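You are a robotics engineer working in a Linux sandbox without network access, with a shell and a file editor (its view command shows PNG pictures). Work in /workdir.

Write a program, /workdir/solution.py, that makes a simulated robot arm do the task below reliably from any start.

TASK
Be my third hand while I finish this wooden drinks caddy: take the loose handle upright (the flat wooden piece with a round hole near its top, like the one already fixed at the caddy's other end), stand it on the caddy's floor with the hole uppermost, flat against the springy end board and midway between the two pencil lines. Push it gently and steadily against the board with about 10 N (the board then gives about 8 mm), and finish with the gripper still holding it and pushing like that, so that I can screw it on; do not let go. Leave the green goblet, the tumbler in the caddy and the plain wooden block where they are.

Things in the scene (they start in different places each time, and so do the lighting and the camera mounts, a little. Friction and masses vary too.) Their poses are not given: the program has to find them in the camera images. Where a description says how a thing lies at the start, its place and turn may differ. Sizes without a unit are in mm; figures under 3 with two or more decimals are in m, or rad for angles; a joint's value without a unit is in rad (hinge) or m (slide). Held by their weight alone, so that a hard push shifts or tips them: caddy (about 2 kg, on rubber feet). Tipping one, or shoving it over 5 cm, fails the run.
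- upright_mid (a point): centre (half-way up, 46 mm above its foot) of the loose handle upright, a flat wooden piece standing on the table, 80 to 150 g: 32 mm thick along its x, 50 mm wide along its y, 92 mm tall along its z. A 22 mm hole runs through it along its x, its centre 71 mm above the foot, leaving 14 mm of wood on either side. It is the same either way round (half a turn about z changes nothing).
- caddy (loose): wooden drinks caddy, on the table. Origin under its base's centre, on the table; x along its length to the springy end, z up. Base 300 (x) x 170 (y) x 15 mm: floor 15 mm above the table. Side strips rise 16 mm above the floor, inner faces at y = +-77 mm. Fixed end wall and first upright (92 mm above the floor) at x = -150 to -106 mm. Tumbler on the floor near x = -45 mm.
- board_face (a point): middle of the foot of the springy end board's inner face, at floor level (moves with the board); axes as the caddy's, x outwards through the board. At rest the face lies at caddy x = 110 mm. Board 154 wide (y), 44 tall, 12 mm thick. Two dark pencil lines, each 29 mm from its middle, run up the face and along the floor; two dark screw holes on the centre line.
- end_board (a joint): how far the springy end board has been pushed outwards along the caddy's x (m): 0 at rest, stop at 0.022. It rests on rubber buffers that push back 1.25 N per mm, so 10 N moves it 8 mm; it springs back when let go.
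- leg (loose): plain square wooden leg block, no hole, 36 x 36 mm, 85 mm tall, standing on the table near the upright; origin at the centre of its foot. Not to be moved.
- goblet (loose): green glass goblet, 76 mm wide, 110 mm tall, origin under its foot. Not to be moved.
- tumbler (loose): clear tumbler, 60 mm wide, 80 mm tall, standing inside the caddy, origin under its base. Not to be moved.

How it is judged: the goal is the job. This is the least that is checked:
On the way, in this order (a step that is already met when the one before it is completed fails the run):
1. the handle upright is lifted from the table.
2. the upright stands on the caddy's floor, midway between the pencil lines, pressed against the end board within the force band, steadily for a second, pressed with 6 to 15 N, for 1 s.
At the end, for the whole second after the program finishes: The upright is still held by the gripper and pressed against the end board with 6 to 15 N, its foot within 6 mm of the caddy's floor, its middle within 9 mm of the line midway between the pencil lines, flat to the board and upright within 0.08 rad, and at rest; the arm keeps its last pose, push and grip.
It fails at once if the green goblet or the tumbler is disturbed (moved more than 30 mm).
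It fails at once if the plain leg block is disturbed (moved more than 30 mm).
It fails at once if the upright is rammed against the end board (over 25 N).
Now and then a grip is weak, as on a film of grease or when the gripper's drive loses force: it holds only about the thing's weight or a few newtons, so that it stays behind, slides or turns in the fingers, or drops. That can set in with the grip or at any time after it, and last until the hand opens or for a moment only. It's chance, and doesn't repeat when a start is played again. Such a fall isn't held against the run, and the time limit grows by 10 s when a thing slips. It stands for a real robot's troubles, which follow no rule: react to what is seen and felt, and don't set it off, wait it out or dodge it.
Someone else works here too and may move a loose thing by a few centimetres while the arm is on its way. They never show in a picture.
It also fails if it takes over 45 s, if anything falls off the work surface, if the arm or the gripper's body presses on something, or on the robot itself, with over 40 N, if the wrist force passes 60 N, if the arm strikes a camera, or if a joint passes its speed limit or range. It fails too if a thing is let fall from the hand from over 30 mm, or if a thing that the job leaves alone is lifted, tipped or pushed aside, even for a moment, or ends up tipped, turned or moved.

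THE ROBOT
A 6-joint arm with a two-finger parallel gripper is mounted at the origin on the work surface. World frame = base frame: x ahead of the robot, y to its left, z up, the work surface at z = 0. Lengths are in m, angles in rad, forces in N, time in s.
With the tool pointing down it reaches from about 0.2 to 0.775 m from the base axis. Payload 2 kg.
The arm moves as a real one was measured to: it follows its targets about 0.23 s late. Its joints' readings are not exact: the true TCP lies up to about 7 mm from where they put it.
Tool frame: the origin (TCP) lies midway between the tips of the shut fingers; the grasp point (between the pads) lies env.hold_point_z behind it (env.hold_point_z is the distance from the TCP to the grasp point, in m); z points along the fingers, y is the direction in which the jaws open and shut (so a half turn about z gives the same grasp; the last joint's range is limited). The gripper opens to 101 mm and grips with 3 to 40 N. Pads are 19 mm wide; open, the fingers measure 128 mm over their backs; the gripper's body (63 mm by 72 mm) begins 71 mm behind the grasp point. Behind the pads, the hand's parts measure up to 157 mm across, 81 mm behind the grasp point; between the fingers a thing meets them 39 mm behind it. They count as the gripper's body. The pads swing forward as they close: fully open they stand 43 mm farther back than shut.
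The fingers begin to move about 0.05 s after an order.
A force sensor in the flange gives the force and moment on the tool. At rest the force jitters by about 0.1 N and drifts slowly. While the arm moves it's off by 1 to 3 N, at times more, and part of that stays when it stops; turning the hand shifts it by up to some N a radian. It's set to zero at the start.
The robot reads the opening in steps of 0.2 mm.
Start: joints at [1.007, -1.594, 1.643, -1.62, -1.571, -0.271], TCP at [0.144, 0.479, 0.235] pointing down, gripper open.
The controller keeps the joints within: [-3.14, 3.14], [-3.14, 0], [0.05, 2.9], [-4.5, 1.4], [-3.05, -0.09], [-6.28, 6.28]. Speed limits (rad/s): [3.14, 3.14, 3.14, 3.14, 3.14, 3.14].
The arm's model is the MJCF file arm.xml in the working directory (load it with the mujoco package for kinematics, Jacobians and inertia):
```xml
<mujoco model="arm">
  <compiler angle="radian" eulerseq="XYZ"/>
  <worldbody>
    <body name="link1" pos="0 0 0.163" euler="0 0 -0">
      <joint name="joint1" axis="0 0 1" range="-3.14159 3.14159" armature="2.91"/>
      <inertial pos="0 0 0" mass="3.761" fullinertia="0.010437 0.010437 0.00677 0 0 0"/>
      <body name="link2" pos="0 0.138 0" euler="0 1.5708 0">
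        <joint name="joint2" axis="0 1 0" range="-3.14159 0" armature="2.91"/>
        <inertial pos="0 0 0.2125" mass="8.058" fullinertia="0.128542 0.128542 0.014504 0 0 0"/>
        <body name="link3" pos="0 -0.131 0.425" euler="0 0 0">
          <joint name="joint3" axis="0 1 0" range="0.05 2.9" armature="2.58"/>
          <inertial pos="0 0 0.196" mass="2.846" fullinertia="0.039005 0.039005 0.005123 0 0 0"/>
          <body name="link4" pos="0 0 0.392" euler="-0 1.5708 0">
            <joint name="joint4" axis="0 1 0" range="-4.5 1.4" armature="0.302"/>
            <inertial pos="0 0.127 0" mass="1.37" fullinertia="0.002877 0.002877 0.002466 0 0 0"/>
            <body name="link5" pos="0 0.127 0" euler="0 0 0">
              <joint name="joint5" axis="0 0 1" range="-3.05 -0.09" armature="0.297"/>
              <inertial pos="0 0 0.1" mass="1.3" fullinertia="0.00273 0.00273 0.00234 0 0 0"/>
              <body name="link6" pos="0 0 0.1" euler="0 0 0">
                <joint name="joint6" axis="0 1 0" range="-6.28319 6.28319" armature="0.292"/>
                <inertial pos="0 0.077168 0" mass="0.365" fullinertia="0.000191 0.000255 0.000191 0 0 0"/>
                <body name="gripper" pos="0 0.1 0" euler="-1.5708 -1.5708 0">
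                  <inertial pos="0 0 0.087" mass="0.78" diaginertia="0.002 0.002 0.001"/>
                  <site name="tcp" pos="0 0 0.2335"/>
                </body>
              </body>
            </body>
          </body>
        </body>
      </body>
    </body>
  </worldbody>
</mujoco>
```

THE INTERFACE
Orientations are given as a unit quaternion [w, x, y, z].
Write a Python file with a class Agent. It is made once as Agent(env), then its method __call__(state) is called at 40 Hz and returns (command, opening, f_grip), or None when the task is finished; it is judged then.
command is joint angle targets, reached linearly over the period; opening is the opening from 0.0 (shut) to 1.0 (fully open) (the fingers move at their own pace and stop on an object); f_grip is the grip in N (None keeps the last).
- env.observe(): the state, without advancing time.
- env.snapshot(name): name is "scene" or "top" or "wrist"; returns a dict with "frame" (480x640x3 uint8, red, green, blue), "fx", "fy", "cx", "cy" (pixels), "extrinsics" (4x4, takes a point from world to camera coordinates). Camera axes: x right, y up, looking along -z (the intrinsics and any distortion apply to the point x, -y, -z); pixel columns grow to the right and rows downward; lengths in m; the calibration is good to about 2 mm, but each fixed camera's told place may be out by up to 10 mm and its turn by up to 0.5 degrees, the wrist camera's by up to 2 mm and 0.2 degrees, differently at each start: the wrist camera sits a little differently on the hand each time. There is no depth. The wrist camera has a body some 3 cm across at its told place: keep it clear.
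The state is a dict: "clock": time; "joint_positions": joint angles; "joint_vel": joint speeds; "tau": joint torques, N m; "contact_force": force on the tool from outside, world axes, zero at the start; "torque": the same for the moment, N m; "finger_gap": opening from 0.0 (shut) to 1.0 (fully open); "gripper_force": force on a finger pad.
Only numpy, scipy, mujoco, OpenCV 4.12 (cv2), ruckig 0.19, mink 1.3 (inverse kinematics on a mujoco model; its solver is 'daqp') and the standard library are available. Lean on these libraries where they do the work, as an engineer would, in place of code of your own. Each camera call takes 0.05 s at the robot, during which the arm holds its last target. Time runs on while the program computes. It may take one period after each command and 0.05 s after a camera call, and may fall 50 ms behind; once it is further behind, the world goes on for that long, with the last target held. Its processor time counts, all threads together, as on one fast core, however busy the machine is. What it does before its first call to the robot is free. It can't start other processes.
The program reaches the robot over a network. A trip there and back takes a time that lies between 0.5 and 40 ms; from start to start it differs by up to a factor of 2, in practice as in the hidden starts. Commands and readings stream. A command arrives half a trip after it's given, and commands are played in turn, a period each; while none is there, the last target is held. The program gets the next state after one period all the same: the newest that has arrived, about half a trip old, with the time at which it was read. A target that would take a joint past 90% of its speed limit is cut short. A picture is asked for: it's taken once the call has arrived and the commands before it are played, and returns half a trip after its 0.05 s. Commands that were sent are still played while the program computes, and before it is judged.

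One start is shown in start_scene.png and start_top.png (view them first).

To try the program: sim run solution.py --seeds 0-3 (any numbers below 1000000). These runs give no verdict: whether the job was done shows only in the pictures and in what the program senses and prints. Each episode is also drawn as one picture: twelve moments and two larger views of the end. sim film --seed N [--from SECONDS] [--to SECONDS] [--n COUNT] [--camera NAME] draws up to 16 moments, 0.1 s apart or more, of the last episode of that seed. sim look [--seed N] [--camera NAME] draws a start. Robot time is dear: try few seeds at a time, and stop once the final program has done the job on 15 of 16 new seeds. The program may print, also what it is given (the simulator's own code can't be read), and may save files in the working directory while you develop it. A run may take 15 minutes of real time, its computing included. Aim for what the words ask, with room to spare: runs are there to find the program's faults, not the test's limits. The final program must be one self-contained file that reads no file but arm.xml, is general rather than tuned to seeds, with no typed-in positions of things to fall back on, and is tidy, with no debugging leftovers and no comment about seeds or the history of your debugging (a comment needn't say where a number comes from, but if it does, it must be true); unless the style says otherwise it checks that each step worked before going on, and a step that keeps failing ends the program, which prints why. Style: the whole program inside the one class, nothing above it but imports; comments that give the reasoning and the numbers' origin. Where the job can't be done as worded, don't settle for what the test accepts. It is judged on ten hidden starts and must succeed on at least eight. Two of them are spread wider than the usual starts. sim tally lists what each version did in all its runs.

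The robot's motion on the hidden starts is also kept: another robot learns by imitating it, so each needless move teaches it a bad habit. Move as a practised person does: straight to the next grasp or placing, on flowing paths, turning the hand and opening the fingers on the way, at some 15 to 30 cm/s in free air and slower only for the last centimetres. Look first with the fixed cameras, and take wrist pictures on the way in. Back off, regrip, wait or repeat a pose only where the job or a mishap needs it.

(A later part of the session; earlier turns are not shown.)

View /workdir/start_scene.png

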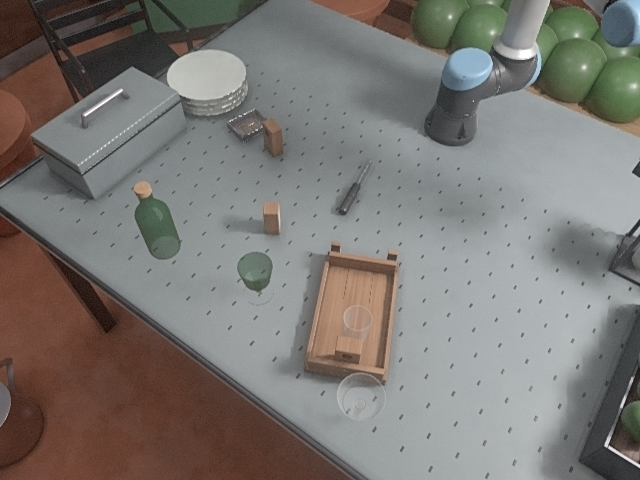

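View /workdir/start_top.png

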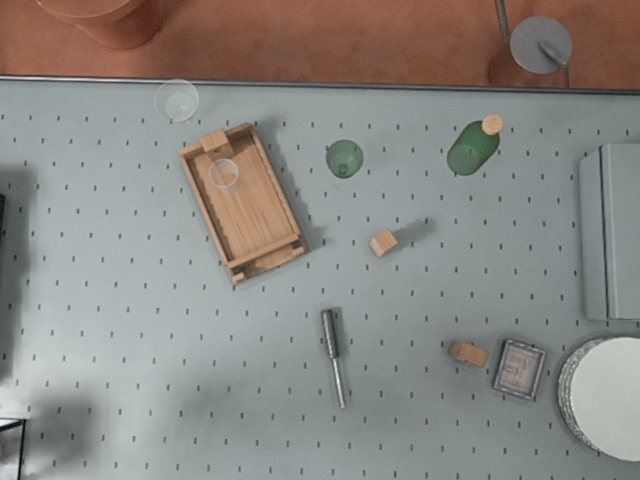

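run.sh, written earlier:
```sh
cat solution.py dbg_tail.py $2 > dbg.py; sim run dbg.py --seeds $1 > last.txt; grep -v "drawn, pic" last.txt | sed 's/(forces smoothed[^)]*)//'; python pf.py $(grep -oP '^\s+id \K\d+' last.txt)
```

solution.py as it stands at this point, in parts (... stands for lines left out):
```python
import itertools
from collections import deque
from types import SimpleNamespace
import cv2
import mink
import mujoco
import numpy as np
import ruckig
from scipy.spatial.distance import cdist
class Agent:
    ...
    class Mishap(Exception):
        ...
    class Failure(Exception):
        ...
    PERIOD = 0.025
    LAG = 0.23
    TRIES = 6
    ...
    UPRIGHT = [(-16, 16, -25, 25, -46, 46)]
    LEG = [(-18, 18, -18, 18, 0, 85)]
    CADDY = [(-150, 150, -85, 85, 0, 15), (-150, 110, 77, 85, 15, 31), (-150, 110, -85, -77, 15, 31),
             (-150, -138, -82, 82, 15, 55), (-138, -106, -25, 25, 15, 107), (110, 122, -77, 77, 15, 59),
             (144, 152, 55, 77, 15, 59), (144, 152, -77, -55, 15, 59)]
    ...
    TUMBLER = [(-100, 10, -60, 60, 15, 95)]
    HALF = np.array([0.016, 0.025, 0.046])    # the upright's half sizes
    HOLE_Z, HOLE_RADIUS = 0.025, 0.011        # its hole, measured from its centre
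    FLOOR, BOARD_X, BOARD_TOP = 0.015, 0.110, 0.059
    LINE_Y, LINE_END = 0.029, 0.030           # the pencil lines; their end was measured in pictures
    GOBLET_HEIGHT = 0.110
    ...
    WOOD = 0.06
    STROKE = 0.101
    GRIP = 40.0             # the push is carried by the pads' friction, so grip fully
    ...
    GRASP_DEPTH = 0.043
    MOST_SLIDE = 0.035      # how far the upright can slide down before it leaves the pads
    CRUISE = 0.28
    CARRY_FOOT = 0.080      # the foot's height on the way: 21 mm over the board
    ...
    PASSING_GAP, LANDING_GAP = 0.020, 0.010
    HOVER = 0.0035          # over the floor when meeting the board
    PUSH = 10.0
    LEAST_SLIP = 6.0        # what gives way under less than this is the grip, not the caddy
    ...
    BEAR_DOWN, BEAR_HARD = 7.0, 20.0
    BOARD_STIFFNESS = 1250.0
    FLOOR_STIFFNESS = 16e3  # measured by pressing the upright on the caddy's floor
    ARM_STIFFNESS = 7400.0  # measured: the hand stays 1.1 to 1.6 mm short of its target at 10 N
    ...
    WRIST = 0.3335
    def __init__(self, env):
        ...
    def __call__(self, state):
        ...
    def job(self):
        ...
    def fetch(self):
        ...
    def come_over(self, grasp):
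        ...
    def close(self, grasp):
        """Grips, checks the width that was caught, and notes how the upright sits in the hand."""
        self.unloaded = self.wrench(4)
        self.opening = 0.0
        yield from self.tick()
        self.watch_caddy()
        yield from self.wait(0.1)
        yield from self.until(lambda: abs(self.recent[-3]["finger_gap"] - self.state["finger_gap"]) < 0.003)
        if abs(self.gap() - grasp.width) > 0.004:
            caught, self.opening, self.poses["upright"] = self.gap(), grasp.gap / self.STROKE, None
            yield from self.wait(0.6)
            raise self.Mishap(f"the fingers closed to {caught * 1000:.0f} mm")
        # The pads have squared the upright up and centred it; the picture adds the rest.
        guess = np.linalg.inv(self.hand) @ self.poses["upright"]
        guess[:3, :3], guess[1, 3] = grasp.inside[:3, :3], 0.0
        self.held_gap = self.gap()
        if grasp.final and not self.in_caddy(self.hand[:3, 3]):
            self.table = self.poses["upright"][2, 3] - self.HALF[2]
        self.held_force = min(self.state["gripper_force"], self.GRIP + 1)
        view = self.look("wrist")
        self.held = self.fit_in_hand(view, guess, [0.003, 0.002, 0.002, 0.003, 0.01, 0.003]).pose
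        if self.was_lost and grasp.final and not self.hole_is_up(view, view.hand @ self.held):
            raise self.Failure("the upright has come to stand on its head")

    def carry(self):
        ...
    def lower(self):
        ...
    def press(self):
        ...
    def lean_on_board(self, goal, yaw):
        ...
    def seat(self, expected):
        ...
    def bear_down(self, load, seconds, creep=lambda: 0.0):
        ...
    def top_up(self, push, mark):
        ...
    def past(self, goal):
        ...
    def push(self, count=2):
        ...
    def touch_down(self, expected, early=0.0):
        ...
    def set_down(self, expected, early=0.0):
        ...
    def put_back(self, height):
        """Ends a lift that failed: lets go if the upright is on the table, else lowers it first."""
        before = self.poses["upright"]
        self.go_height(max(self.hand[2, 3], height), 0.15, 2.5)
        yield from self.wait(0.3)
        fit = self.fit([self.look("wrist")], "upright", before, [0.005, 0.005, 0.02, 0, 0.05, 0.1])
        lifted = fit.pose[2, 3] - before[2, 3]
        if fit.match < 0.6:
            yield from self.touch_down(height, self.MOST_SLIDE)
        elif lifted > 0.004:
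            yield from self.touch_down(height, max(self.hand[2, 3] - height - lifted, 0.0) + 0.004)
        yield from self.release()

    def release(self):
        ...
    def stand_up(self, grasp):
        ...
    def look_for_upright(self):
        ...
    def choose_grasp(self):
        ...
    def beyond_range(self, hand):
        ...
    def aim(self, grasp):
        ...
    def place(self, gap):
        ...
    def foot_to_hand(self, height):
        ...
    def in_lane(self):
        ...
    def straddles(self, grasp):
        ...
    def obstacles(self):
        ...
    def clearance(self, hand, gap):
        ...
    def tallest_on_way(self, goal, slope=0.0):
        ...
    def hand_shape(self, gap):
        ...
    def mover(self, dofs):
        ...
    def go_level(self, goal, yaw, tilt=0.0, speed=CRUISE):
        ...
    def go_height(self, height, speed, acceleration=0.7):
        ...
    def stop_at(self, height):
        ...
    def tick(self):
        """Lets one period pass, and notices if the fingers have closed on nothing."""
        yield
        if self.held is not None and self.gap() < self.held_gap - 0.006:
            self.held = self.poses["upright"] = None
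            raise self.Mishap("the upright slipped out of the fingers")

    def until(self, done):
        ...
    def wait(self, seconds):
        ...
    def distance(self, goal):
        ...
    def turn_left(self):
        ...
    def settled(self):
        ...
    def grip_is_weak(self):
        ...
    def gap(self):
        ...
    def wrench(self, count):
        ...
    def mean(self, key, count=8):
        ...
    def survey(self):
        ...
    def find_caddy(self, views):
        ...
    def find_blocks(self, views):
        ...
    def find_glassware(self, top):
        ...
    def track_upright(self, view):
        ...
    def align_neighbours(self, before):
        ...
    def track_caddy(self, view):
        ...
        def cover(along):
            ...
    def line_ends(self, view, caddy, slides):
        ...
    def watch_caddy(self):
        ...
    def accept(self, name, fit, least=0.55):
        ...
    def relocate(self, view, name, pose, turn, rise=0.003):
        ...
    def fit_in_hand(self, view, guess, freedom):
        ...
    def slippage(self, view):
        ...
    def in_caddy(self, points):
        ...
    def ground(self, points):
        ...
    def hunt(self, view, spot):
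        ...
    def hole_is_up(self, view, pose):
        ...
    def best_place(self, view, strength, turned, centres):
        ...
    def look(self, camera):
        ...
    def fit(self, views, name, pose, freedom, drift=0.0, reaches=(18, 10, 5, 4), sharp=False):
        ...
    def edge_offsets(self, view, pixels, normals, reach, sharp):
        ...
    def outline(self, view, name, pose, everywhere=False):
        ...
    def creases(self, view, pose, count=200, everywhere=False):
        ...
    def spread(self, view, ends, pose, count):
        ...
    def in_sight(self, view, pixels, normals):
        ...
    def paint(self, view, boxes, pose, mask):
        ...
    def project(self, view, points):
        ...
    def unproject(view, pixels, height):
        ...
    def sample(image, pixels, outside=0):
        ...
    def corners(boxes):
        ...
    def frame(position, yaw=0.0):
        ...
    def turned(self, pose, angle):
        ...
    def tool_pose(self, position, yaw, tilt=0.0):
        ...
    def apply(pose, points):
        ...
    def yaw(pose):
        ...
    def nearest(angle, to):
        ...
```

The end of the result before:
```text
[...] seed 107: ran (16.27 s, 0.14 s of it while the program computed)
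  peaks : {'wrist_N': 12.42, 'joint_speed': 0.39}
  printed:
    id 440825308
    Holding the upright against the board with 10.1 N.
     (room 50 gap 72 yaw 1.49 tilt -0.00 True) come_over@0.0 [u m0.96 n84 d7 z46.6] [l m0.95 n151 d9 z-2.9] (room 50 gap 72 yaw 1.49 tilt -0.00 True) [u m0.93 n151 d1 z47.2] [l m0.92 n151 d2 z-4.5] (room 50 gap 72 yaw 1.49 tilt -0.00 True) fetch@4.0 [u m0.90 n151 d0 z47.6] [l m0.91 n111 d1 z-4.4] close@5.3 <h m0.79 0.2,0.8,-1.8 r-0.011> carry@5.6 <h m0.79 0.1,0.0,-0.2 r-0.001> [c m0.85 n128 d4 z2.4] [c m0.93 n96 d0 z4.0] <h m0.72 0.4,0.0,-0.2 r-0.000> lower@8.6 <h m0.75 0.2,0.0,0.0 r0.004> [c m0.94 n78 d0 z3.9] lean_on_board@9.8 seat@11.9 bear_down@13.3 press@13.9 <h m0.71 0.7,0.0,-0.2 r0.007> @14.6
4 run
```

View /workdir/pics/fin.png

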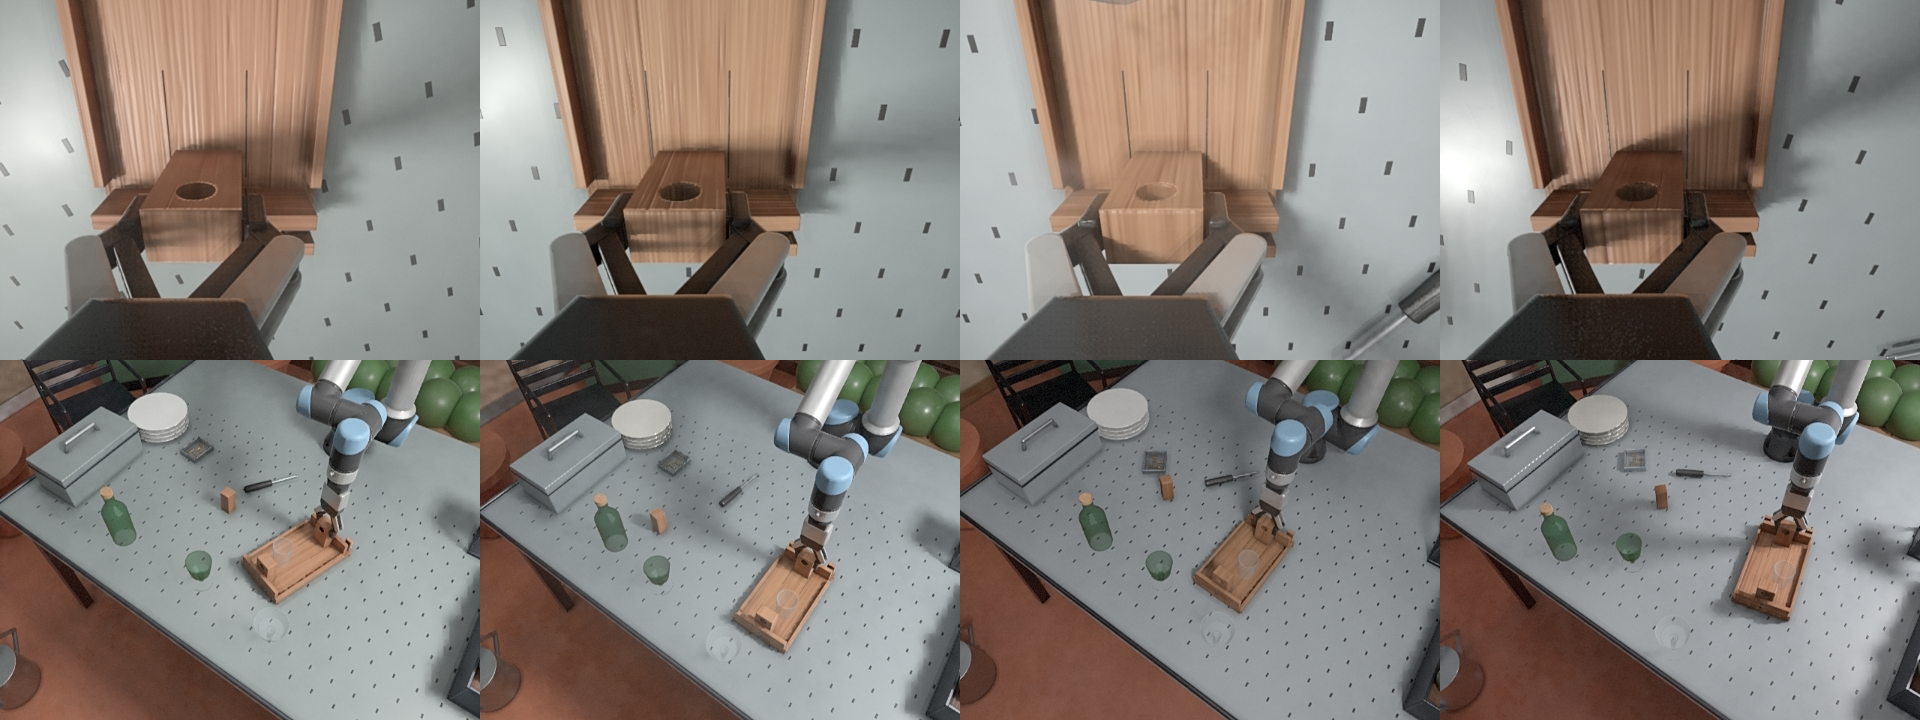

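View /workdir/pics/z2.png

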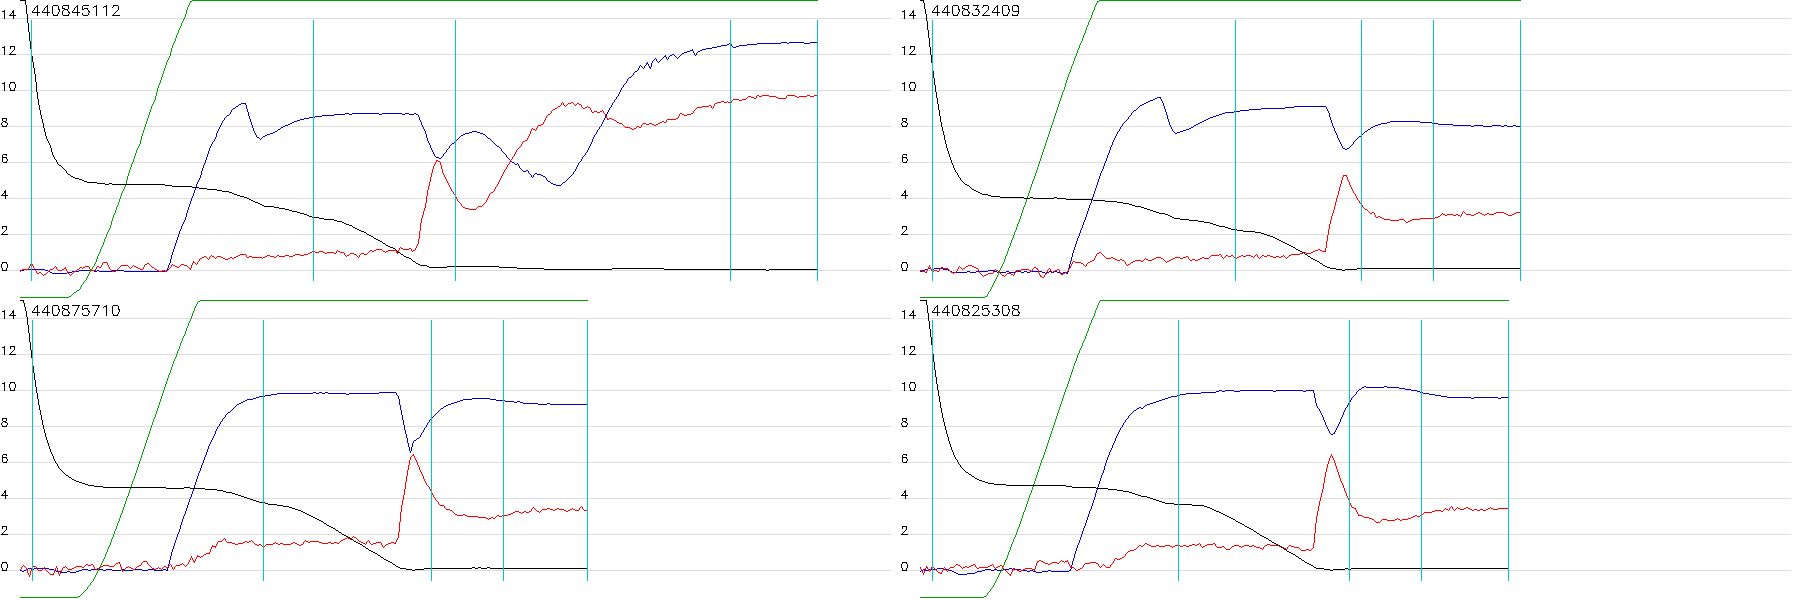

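```bash
cd /workdir && sim run solution.py --seeds 108-113 | sed 's/(forces smoothed[^)]*)//'
```

```text
seed 108: ran (17.52 s, 0.06 s of it while the program computed)
  peaks : {'wrist_N': 11.7, 'joint_speed': 0.29}; upsets: ['upright was moved 27 mm at 3.2 s']
  printed:
    6.8 s: the grip went weak at the lift; taking it up again.
    Holding the upright against the board with 10.0 N.
seed 109: ran (16.43 s, 0.08 s of it while the program computed)
  peaks : {'wrist_N': 10.6, 'joint_speed': 0.56}
  printed:
    Holding the upright against the board with 10.0 N.
seed 110: ran (24.47 s, 0.07 s of it while the program computed)
  peaks : {'wrist_N': 12.24, 'joint_speed': 0.35}
  printed:
    9.8 s: the grip did not carry the push; taking it up again.
    12.6 s: the grip did not carry the push; taking it up again.
    17.2 s: the grip did not carry the push; taking it up again.
    Holding the upright against the board with 10.0 N.
seed 111: ran (15.67 s, 0.07 s of it while the program computed)
  peaks : {'wrist_N': 11.08, 'joint_speed': 0.45}
  printed:
    Holding the upright against the board with 10.1 N.
seed 112: ran (17.5 s, 0.06 s of it while the program computed)
  peaks : {'wrist_N': 21.43, 'joint_speed': 0.23}
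  printed:
    6.1 s: the grip went weak at the lift; taking it up again.
    The caddy slides at 9.3 N.
    Holding the upright against the board with 9.8 N.
seed 113: ran (16.14 s, 0.07 s of it while the program computed)
  peaks : {'wrist_N': 13.49, 'joint_speed': 0.46}
  printed:
    6.3 s: the grip went weak at the lift; taking it up again.
    Holding the upright against the board with 10.0 N.
seed 108 drawn, picture: /workdir/pics/film_71_108.png
seed 109 drawn, picture: /workdir/pics/film_71_109.png
seed 110 drawn, picture: /workdir/pics/film_71_110.png
seed 111 drawn, picture: /workdir/pics/film_71_111.png
seed 112 drawn, picture: /workdir/pics/film_71_112.png
seed 113 drawn, picture: /workdir/pics/film_71_113.png
6 run
```

View /workdir/pics/film_71_110.png

```bash
cd /workdir && sim film --seed 110 --from 8 --to 23 --n 16 --camera wrist
```

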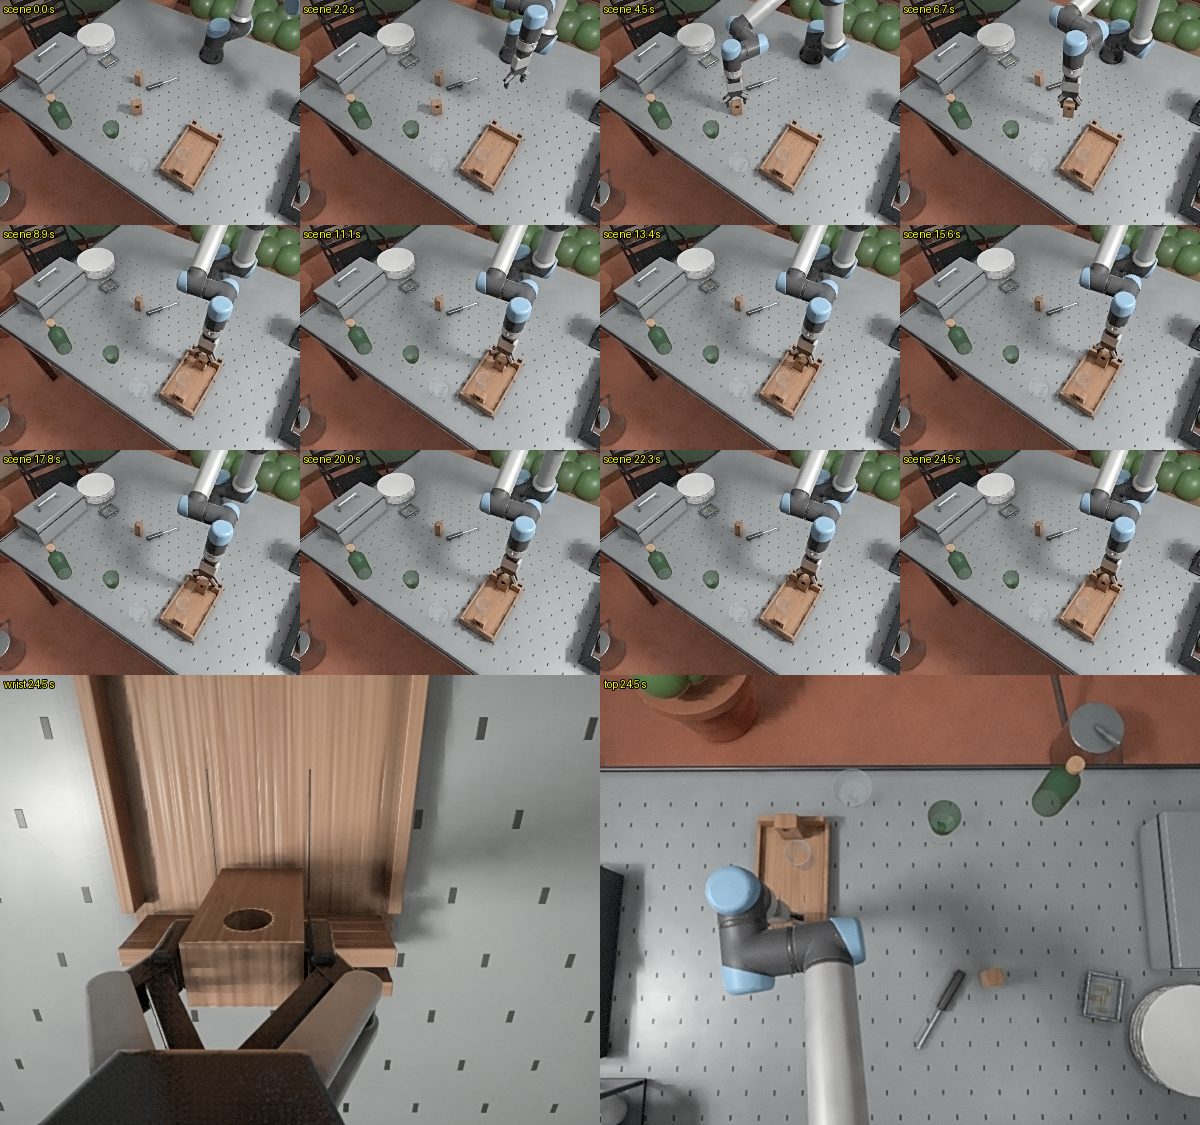

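```text
picture: /workdir/pics/part_0_110.png
```

View /workdir/pics/part_0_110.png

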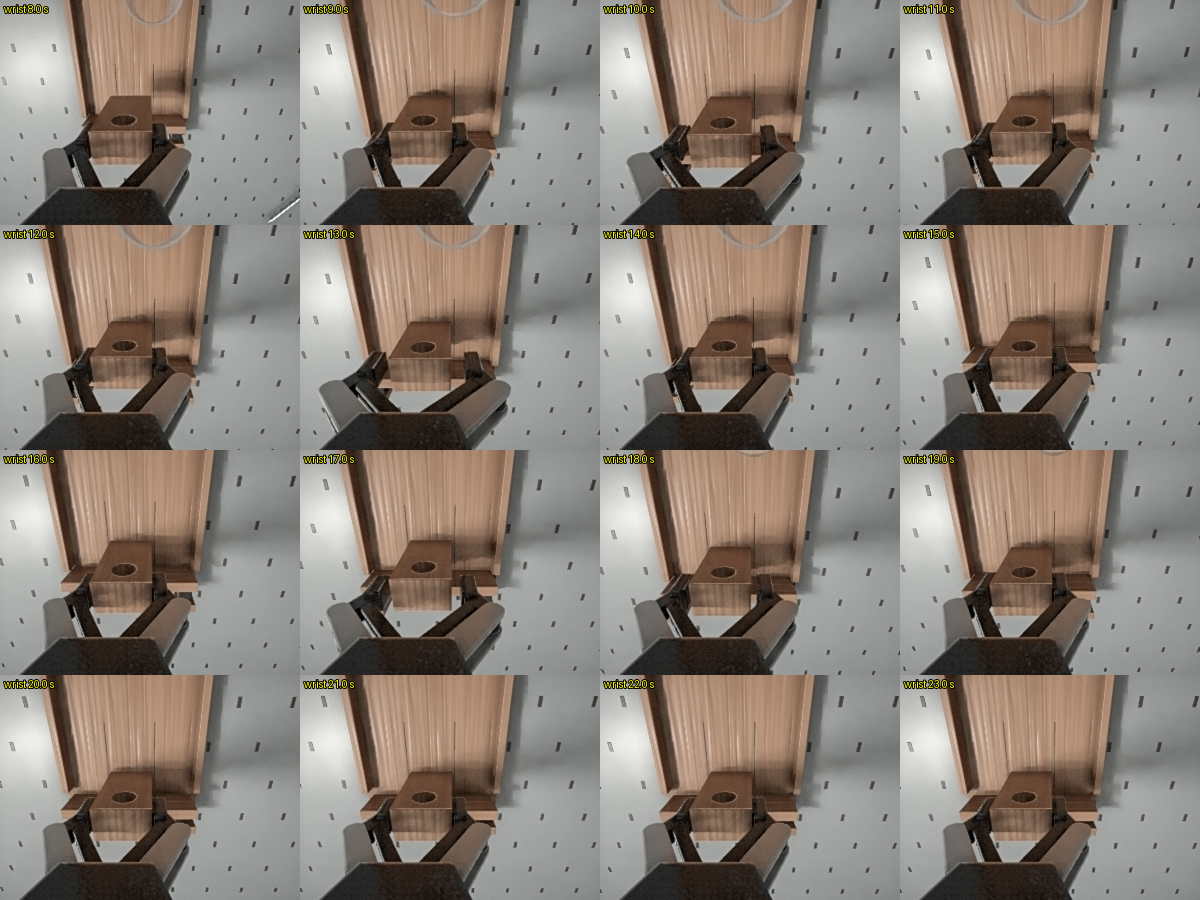

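```bash
cd /workdir && cat > ends.py <<'E'
import cv2,sys,numpy as np
ims=[cv2.imread(f)[675:] for f in sys.argv[1:]]
ims=[cv2.resize(i,(900,338)) for i in ims]
if len(ims)%2: ims.append(0*ims[0])
cv2.imwrite('pics/fin.png',np.vstack([np.hstack(ims[k:k+2]) for k in range(0,len(ims),2)]))
E
python ends.py pics/film_71_{108,109,111,112,113}.png; sh run.sh 110
```

View /workdir/pics/fin.png

```text
seed 110: ran (15.03 s, 0.07 s of it while the program computed)
  peaks : {'wrist_N': 11.37, 'joint_speed': 0.35}
  printed:
    id 454197405
    Holding the upright against the board with 10.0 N.
     (room 50 gap 72 yaw 0.80 tilt 0.00 True) come_over@0.0 [u m0.96 n151 d14 z48.9] (room 50 gap 72 yaw 0.81 tilt 0.00 True) [u m0.95 n151 d2 z49.8] (room 50 gap 72 yaw 0.80 tilt 0.00 True) fetch@3.5 [u m0.93 n151 d0 z49.7] close@4.6 <h m0.81 0.9,0.6,-1.7 r-0.006> carry@5.0 <h m0.82 -0.1,0.0,-0.2 r-0.006> [c m0.85 n123 d12 z4.5] [c m0.86 n97 d2 z6.6] <h m0.81 -0.1,-0.0,-0.0 r-0.005> lower@7.3 <h m0.82 -0.2,-0.0,0.1 r-0.006> [c m0.91 n81 d1 z6.6] lean_on_board@8.5 seat@10.7 bear_down@12.1 press@12.7 <h m0.80 0.2,0.0,0.1 r0.004> @13.4
1 run
```

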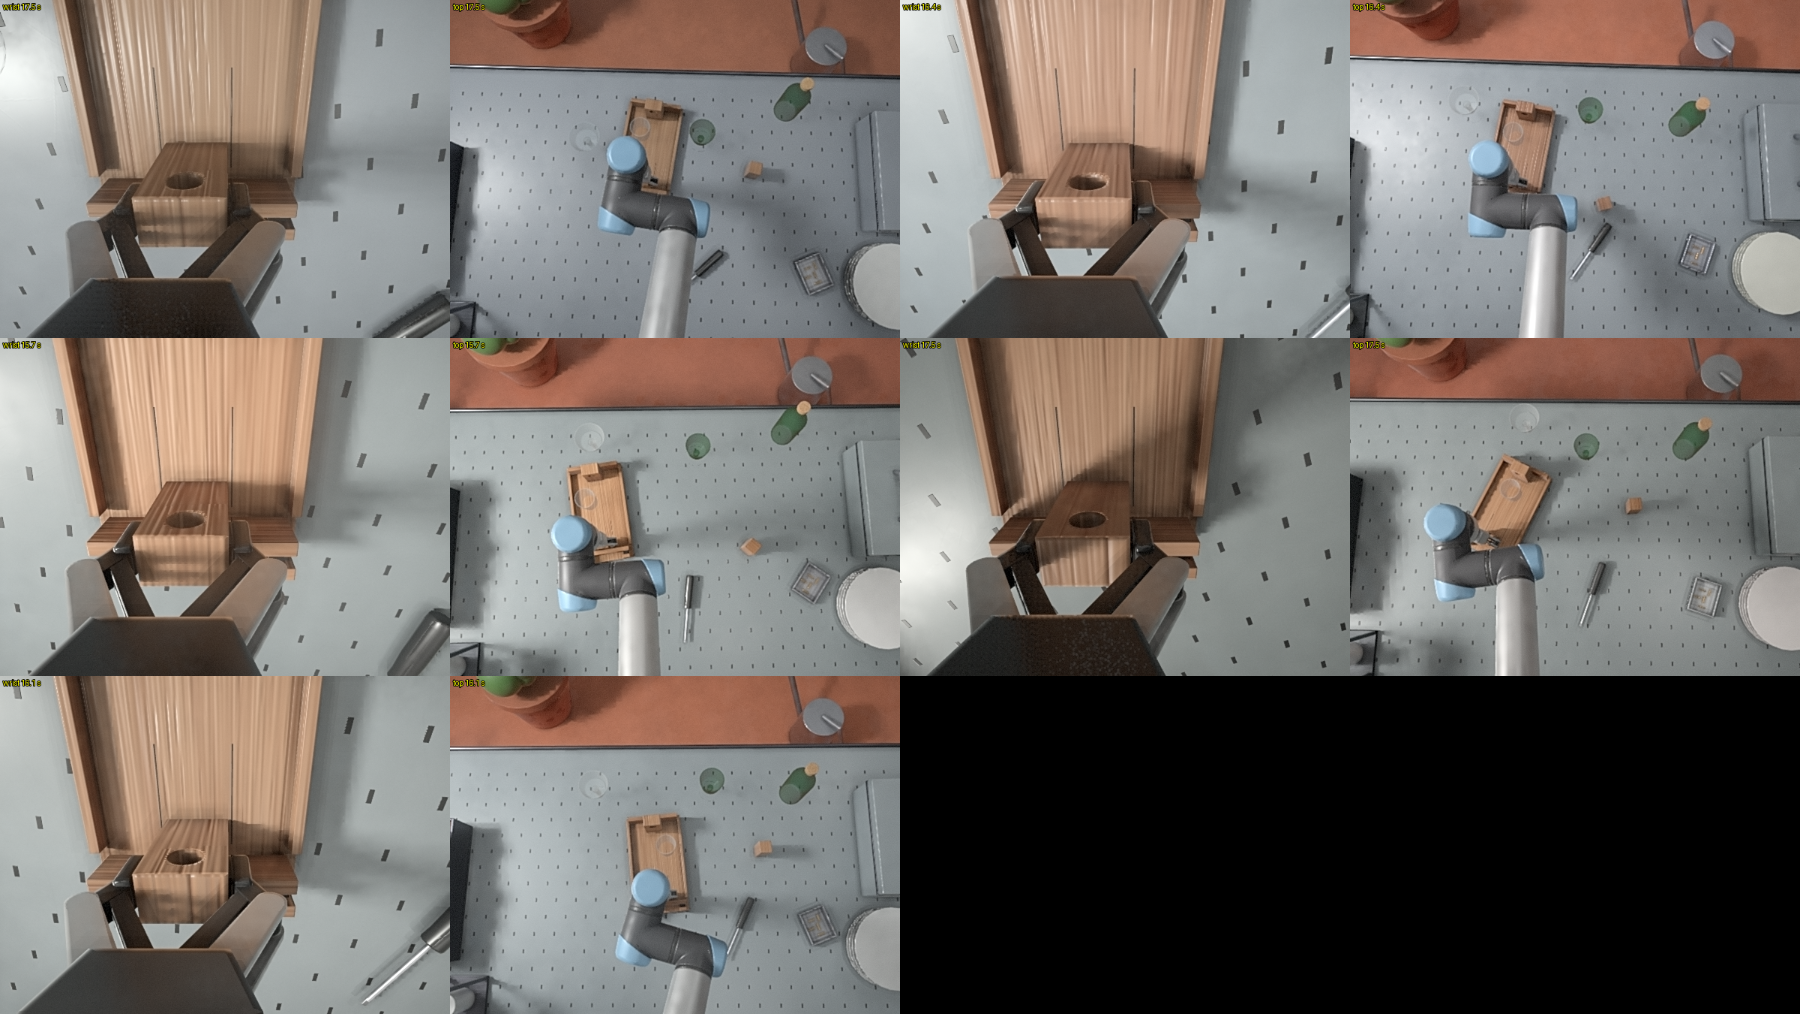

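```bash
cd /workdir && sim run solution.py --seeds 114-119 > last.txt; sed 's/(forces smoothed[^)]*)//' last.txt; python ends.py $(grep -oP 'picture: \K\S+' last.txt)
```

View /workdir/pics/fin.png

```text
seed 114: ran (14.91 s, 0.08 s of it while the program computed)
  peaks : {'wrist_N': 11.65, 'joint_speed': 0.43}
  printed:
    Holding the upright against the board with 9.9 N.
seed 115: ran (15.79 s, 0.05 s of it while the program computed)
  peaks : {'wrist_N': 12.05, 'joint_speed': 0.26}
  printed:
    Holding the upright against the board with 10.0 N.
seed 116: stopped at 8.90 s: the force at the wrist passed 60 N (8.9 s, 0.09 s of it while the program computed)
  peaks : {'wrist_N': 66.83, 'joint_speed': 0.33}
  printed:
    7.2 s: the grip went weak at the lift; taking it up again.
    8.7 s: the upright slipped out of the fingers; taking it up again.
seed 117: ran (22.42 s, 0.11 s of it while the program computed)
  peaks : {'wrist_N': 11.35, 'joint_speed': 0.45}; upsets: ['upright was moved 29 mm at 2.9 s']
  printed:
    Holding the upright against the board with 10.0 N.
seed 118: ran (14.94 s, 0.17 s of it while the program computed)
  peaks : {'wrist_N': 12.71, 'joint_speed': 0.4}; upsets: ['upright was moved 15 mm at 3.1 s']
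  printed:
    Holding the upright against the board with 10.0 N.
seed 119: ran (14.48 s, 0.09 s of it while the program computed)
  peaks : {'wrist_N': 12.1, 'joint_speed': 0.25}; upsets: ['upright was moved 27 mm at 3.2 s']
  printed:
    Holding the upright against the board with 9.9 N.
seed 114 drawn, picture: /workdir/pics/film_78_114.png
seed 115 drawn, picture: /workdir/pics/film_78_115.png
seed 116 drawn, picture: /workdir/pics/film_78_116.png
seed 117 drawn, picture: /workdir/pics/film_78_117.png
seed 118 drawn, picture: /workdir/pics/film_78_118.png
seed 119 drawn, picture: /workdir/pics/film_78_119.png
6 run
```

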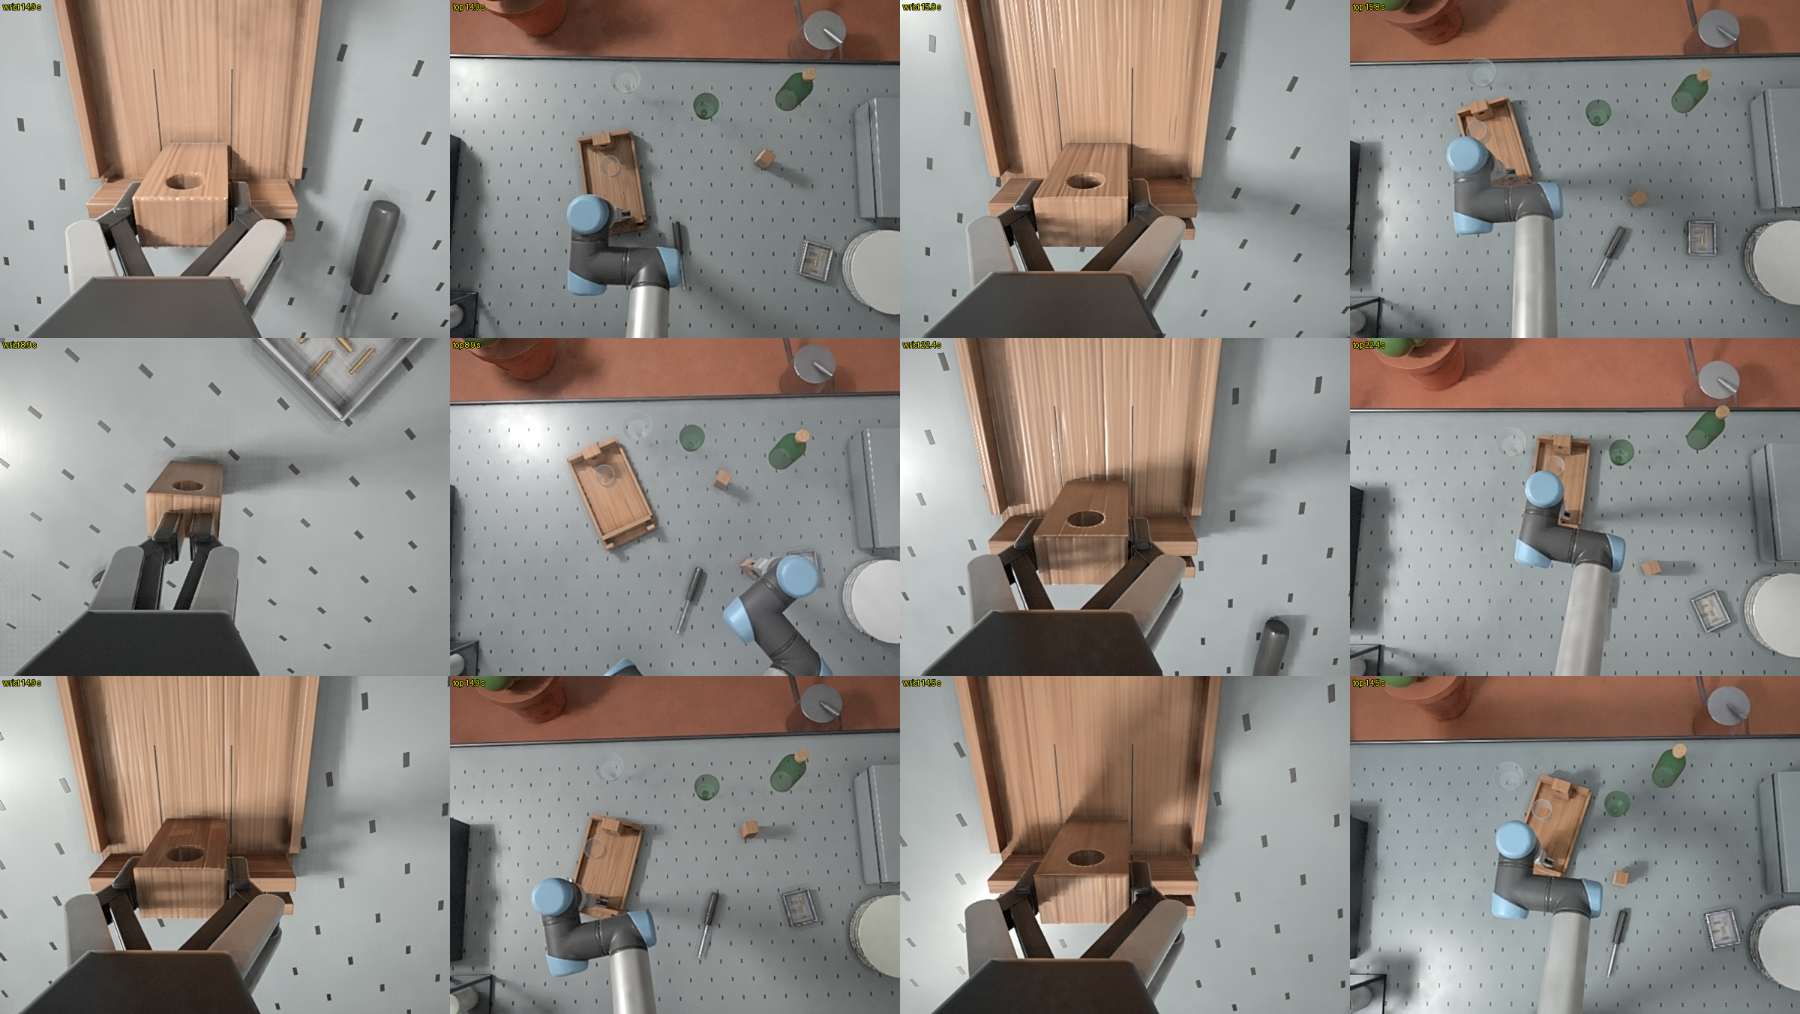

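```bash
cd /workdir && sim film --seed 116 --from 7.3 --to 8.9 --n 16 --camera wrist; cp pics/part_*_116.png /tmp/ 2>/dev/null; ls pics/part*116*
```

View /workdir/pics/film_78_117.png

```text
picture: /workdir/pics/part_1_116.png
pics/part_1_116.png
```

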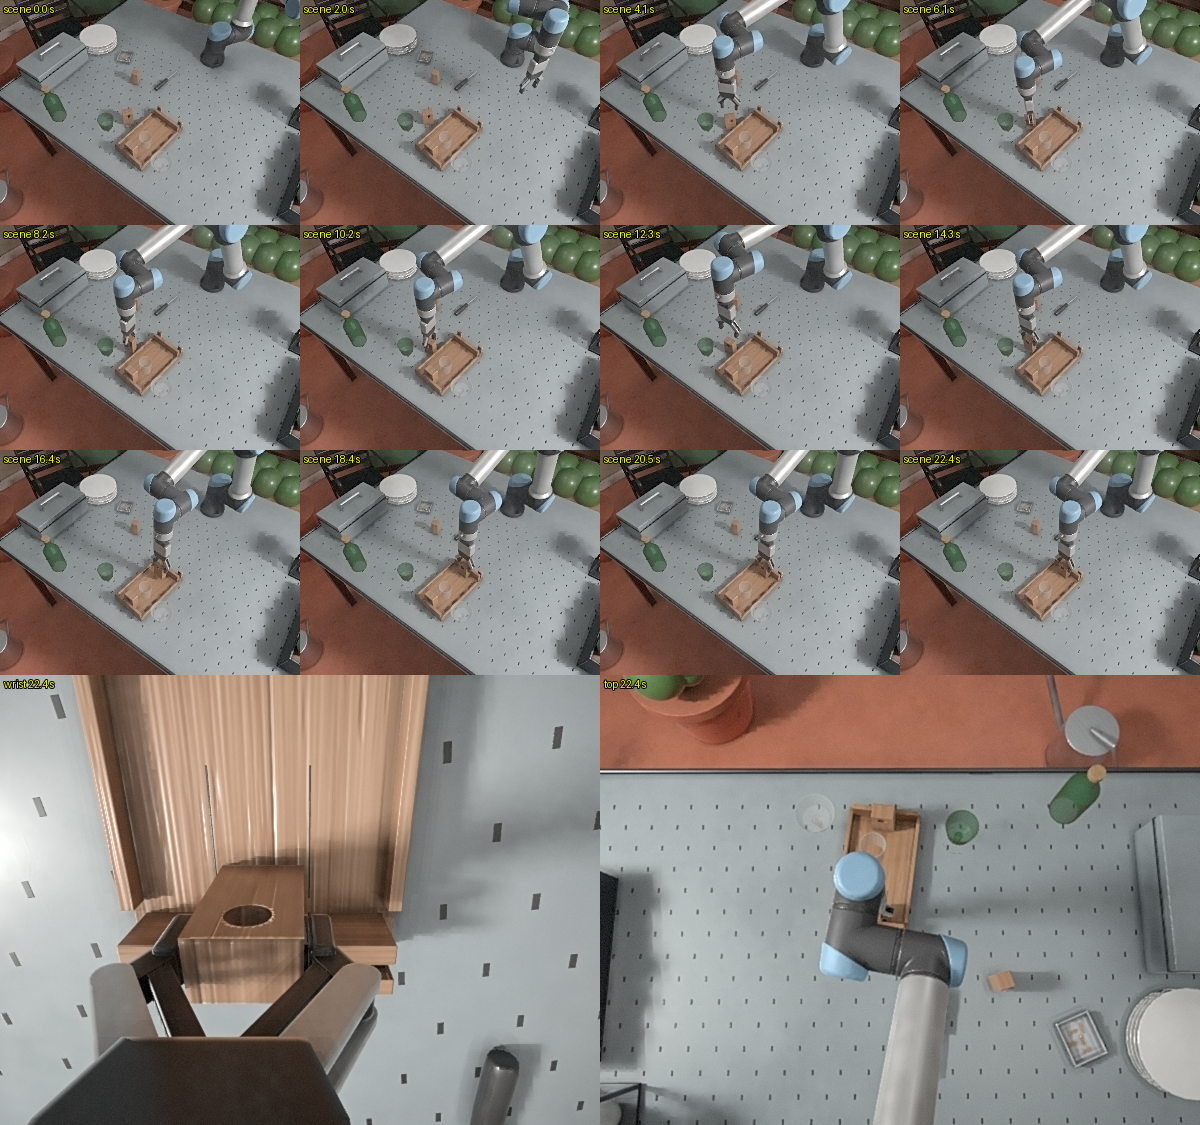

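View /workdir/pics/part_1_116.png

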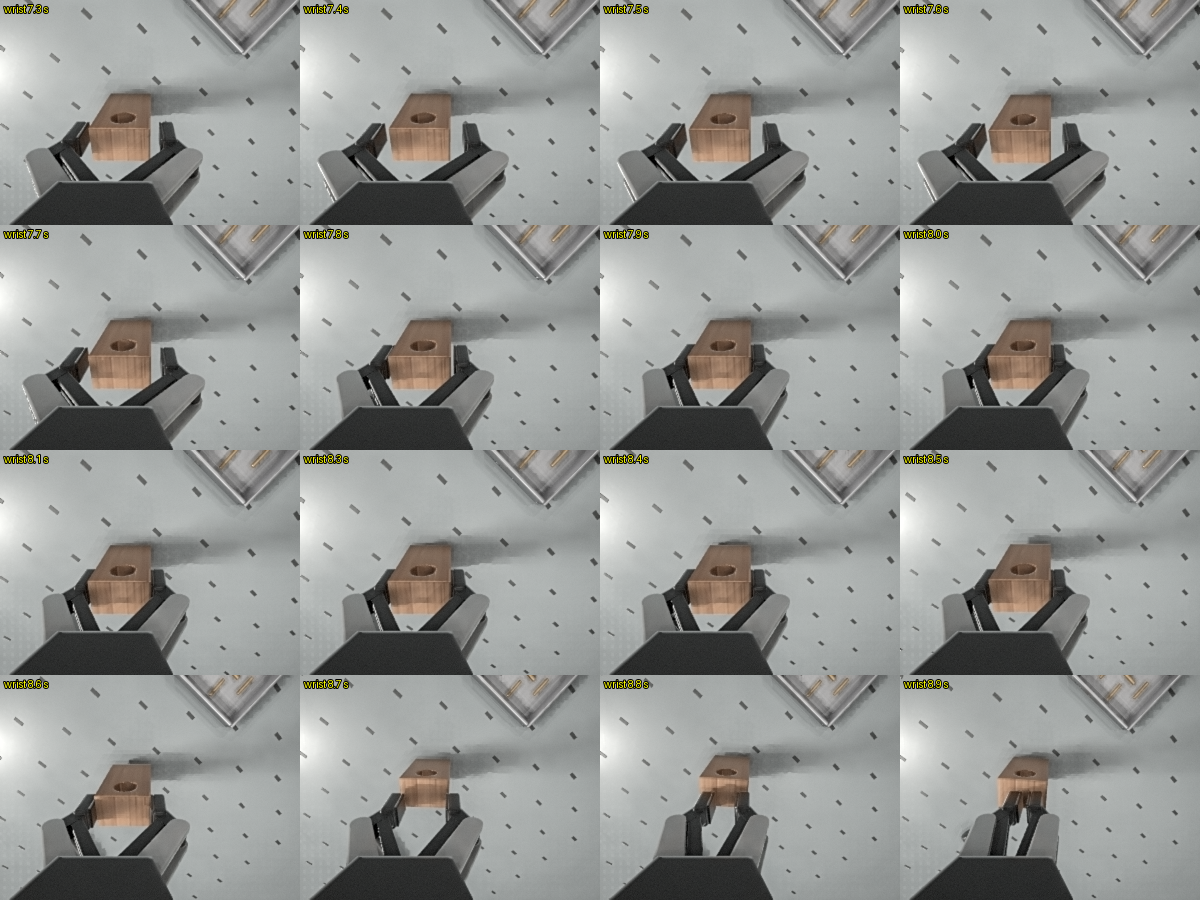

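```bash
cd /workdir && cat inj_drop.py; cat lg.py | head -20; cat > t11.py <<'E'
from lg import *
import glob,os
out=[]
for f in sorted(glob.glob('data/run_*.pkl'),key=os.path.getmtime)[-45:]:
    i=f[9:-4]
    try: S,P=load(i)
    except Exception as e: continue
    g0=None;w=0
    for a,b in zip(S,S[1:]):
        held=b[0].split('/')[0] in('carry','lower','press') and 'release' not in b[0]
        if held and g0 is None: g0=b[1]['finger_gap']*101
        if not held: g0=None
        if g0: w=max(w,g0-b[1]['finger_gap']*101)
    out.append(round(w,1))
print(out)
E
python t11.py
```

```text
_B2=Agent
class Agent(_B2):
    stage=0; WHEN=lambda s: s._ph=='carry' and 0.15<s.distance(s.level.input.target_position)<.22
    def __call__(s,st):
        r=_B2.__call__(s,st)
        if r is None: return r
        if s.stage==0 and s.WHEN(): s.stage=1;s.t1=st['clock']
        if s.stage==1:
            if st['clock']>s.t1+.25: s.stage=2
            return r[0],.535,r[2]
        return r
import pickle,sys,numpy as np,cv2
np.set_printoptions(precision=2,suppress=True,linewidth=200)
def load(i):
    f=open(f'data/run_{i}.pkl','rb');R=[]
    while 1:
        try:R.append(pickle.load(f))
        except Exception:break
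    return [r[1:] for r in R if r[0]=='st'],[r[1:] for r in R if r[0]=='pic']
if __name__=='__main__':
    S,P=load(sys.argv[1]);t0,t1,n=float(sys.argv[2]),float(sys.argv[3]),int(sys.argv[4])
    for ph,st,H,c,o,g in [s for s in S if t0<=s[1]['clock']<=t1][::n]:
        print(ph[-14:],'%.2f'%st['clock'],H[:3,3]*1000,np.array([c[0],c[1],c[4]])*1000-H[:3,3]*1000,st['contact_force'],st['torque'],'%.1f %.1f'%(st['finger_gap']*101,st['gripper_force']))
    ims=[]
    for n,ph,st,p,po,h in P[3:]:
        m=p['frame'][:,:,::-1].copy();cv2.putText(m,f'{len(ims)+3} {ph[-12:]} {st["clock"]:.2f}',(5,25),0,.8,(0,0,255),2);ims.append(m)
    while len(ims)%4: ims.append(ims[0]*0)
    cv2.imwrite('pics/z.png',cv2.resize(np.vstack([np.hstack(ims[i:i+4]) for i in range(0,len(ims),4)]),None,fx=.7,fy=.7,interpolation=cv2.INTER_AREA))
[0, 0, 0, 0, 0, 0, 0, 0, 0, 0, 0, 0.3, 0, 0, 0, 0, 0, 0, 0, 0, 0, 0, 0, 0, 0, 0.2, 0, 0.2, 0, 0, 0, 0, 0, 0, 0, 0, 0.2, 0, 0, 0, 0, 0, 0, 0, 0]
```

```bash
cd /workdir && python - <<'E'
s=open('solution.py').read()
def rep(a,b):
    global s
    assert s.count(a)==1,a
    s=s.replace(a,b)
rep('''        self.held_gap = self.gap()
''','''        self.held_gap = min(self.gap(), grasp.width)
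''')
rep('''        if self.held is not None and self.gap() < self.held_gap - 0.006:
            self.held = self.poses["upright"] = None
''','''        # On a held upright the opening was measured to stay within 0.3 mm.
        if self.held is not None and self.gap() < self.held_gap - 0.003:
            # The fingers are shutting just over its top: open them, and do not sink onto it.
            self.opening = (self.held_gap + 0.016) / self.STROKE
            if self.height.input.current_position[0] < self.hand[2, 3] + 0.005:
                self.stop_at(self.hand[2, 3] + 0.005)
            self.held = self.poses["upright"] = None
''')
rep('''        self.go_height(max(self.hand[2, 3], height), 0.15, 2.5)
        yield from self.wait(0.3)
        fit = self.fit([self.look("wrist")], "upright", before, [0.005, 0.005, 0.02, 0, 0.05, 0.1])
''','''        # Stop, but do not come back down yet: the upright may be about to slide out of the pads.
        self.stop_at(self.height.input.current_position[0])
        yield from self.wait(0.3)
        view = self.look("wrist")
        fit = max((self.fit([view], "upright", start, [0.005, 0.005, 0.02, 0, 0.05, 0.1])
                   for start in (before, view.hand @ self.held)), key=lambda fit: fit.match)
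''')
open('solution.py','w').write(s)
E
cat > inj_lift.py <<'E'

_B2=Agent
class Agent(_B2):
    # staged: the upright is let slide out 12 mm into the first lift, then the fingers shut again
    stage=0; z0=None
    def grip_is_weak(s): return s.stage==1 or _B2.grip_is_weak(s)
    def __call__(s,st):
        r=_B2.__call__(s,st)
        if r is None: return r
        if s._ph!='carry' and s.stage==0: s.z0=s.hand[2,3]
        if s.stage==0 and s._ph=='carry' and s.hand[2,3]>s.z0+.008: s.stage=1;s.t1=st['clock']
        if s.stage==1:
            if st['clock']>s.t1+.25: s.stage=2
            return r[0],.52,r[2]
        return r
E
sh run.sh 116 inj_lift.py
```

```text
seed 116: ran (21.47 s, 0.12 s of it while the program computed)
  peaks : {'wrist_N': 22.62, 'joint_speed': 0.33}
  printed:
    id 471065973
    6.0 s: the upright slipped out of the fingers; taking it up again.
    Holding the upright against the board with 9.9 N.
     (room 50 gap 72 yaw -0.83 tilt 0.00 True) come_over@0.0 [u m0.86 n151 d20 z49.2] (room 50 gap 72 yaw -0.81 tilt 0.00 True) [u m0.92 n151 d1 z48.9] (room 50 gap 72 yaw -0.81 tilt 0.00 True) fetch@3.6 [u m0.92 n151 d2 z47.9] close@4.7 <h m0.78 0.5,-0.3,-1.0 r0.000> carry@5.1 <h m0.75 0.1,-0.0,-0.0 r0.003> look_for_upright@6.0 HUNT 0.21s [ 0.385 -0.287  0.048] z-axis [-0.  0.  1.] (room 50 gap 72 yaw -0.93 tilt 0.00 True) [u m0.84 n151 d1 z49.8] (room 50 gap 72 yaw -0.92 tilt 0.00 True) come_over@7.6 [u m0.87 n151 d1 z49.6] (room 50 gap 72 yaw -0.93 tilt 0.00 True) fetch@8.3 [u m0.94 n151 d1 z48.0] close@9.6 <h m0.74 0.3,-0.4,-0.9 r-0.001> carry@10.0 <h m0.73 0.2,-0.0,0.0 r0.005> [c m0.77 n118 d16 z5.1] [c m0.90 n101 d0 z5.0] <h m0.73 0.4,-0.0,-0.3 r0.009> lower@12.6 <h m0.70 0.2,0.0,-0.3 r0.006> [c m0.94 n80 d1 z3.3] lean_on_board@13.8 seat@15.8 bear_down@16.8 press@19.1 <h m0.70 0.4,0.0,-0.6 r0.007> @19.8
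1 run
```

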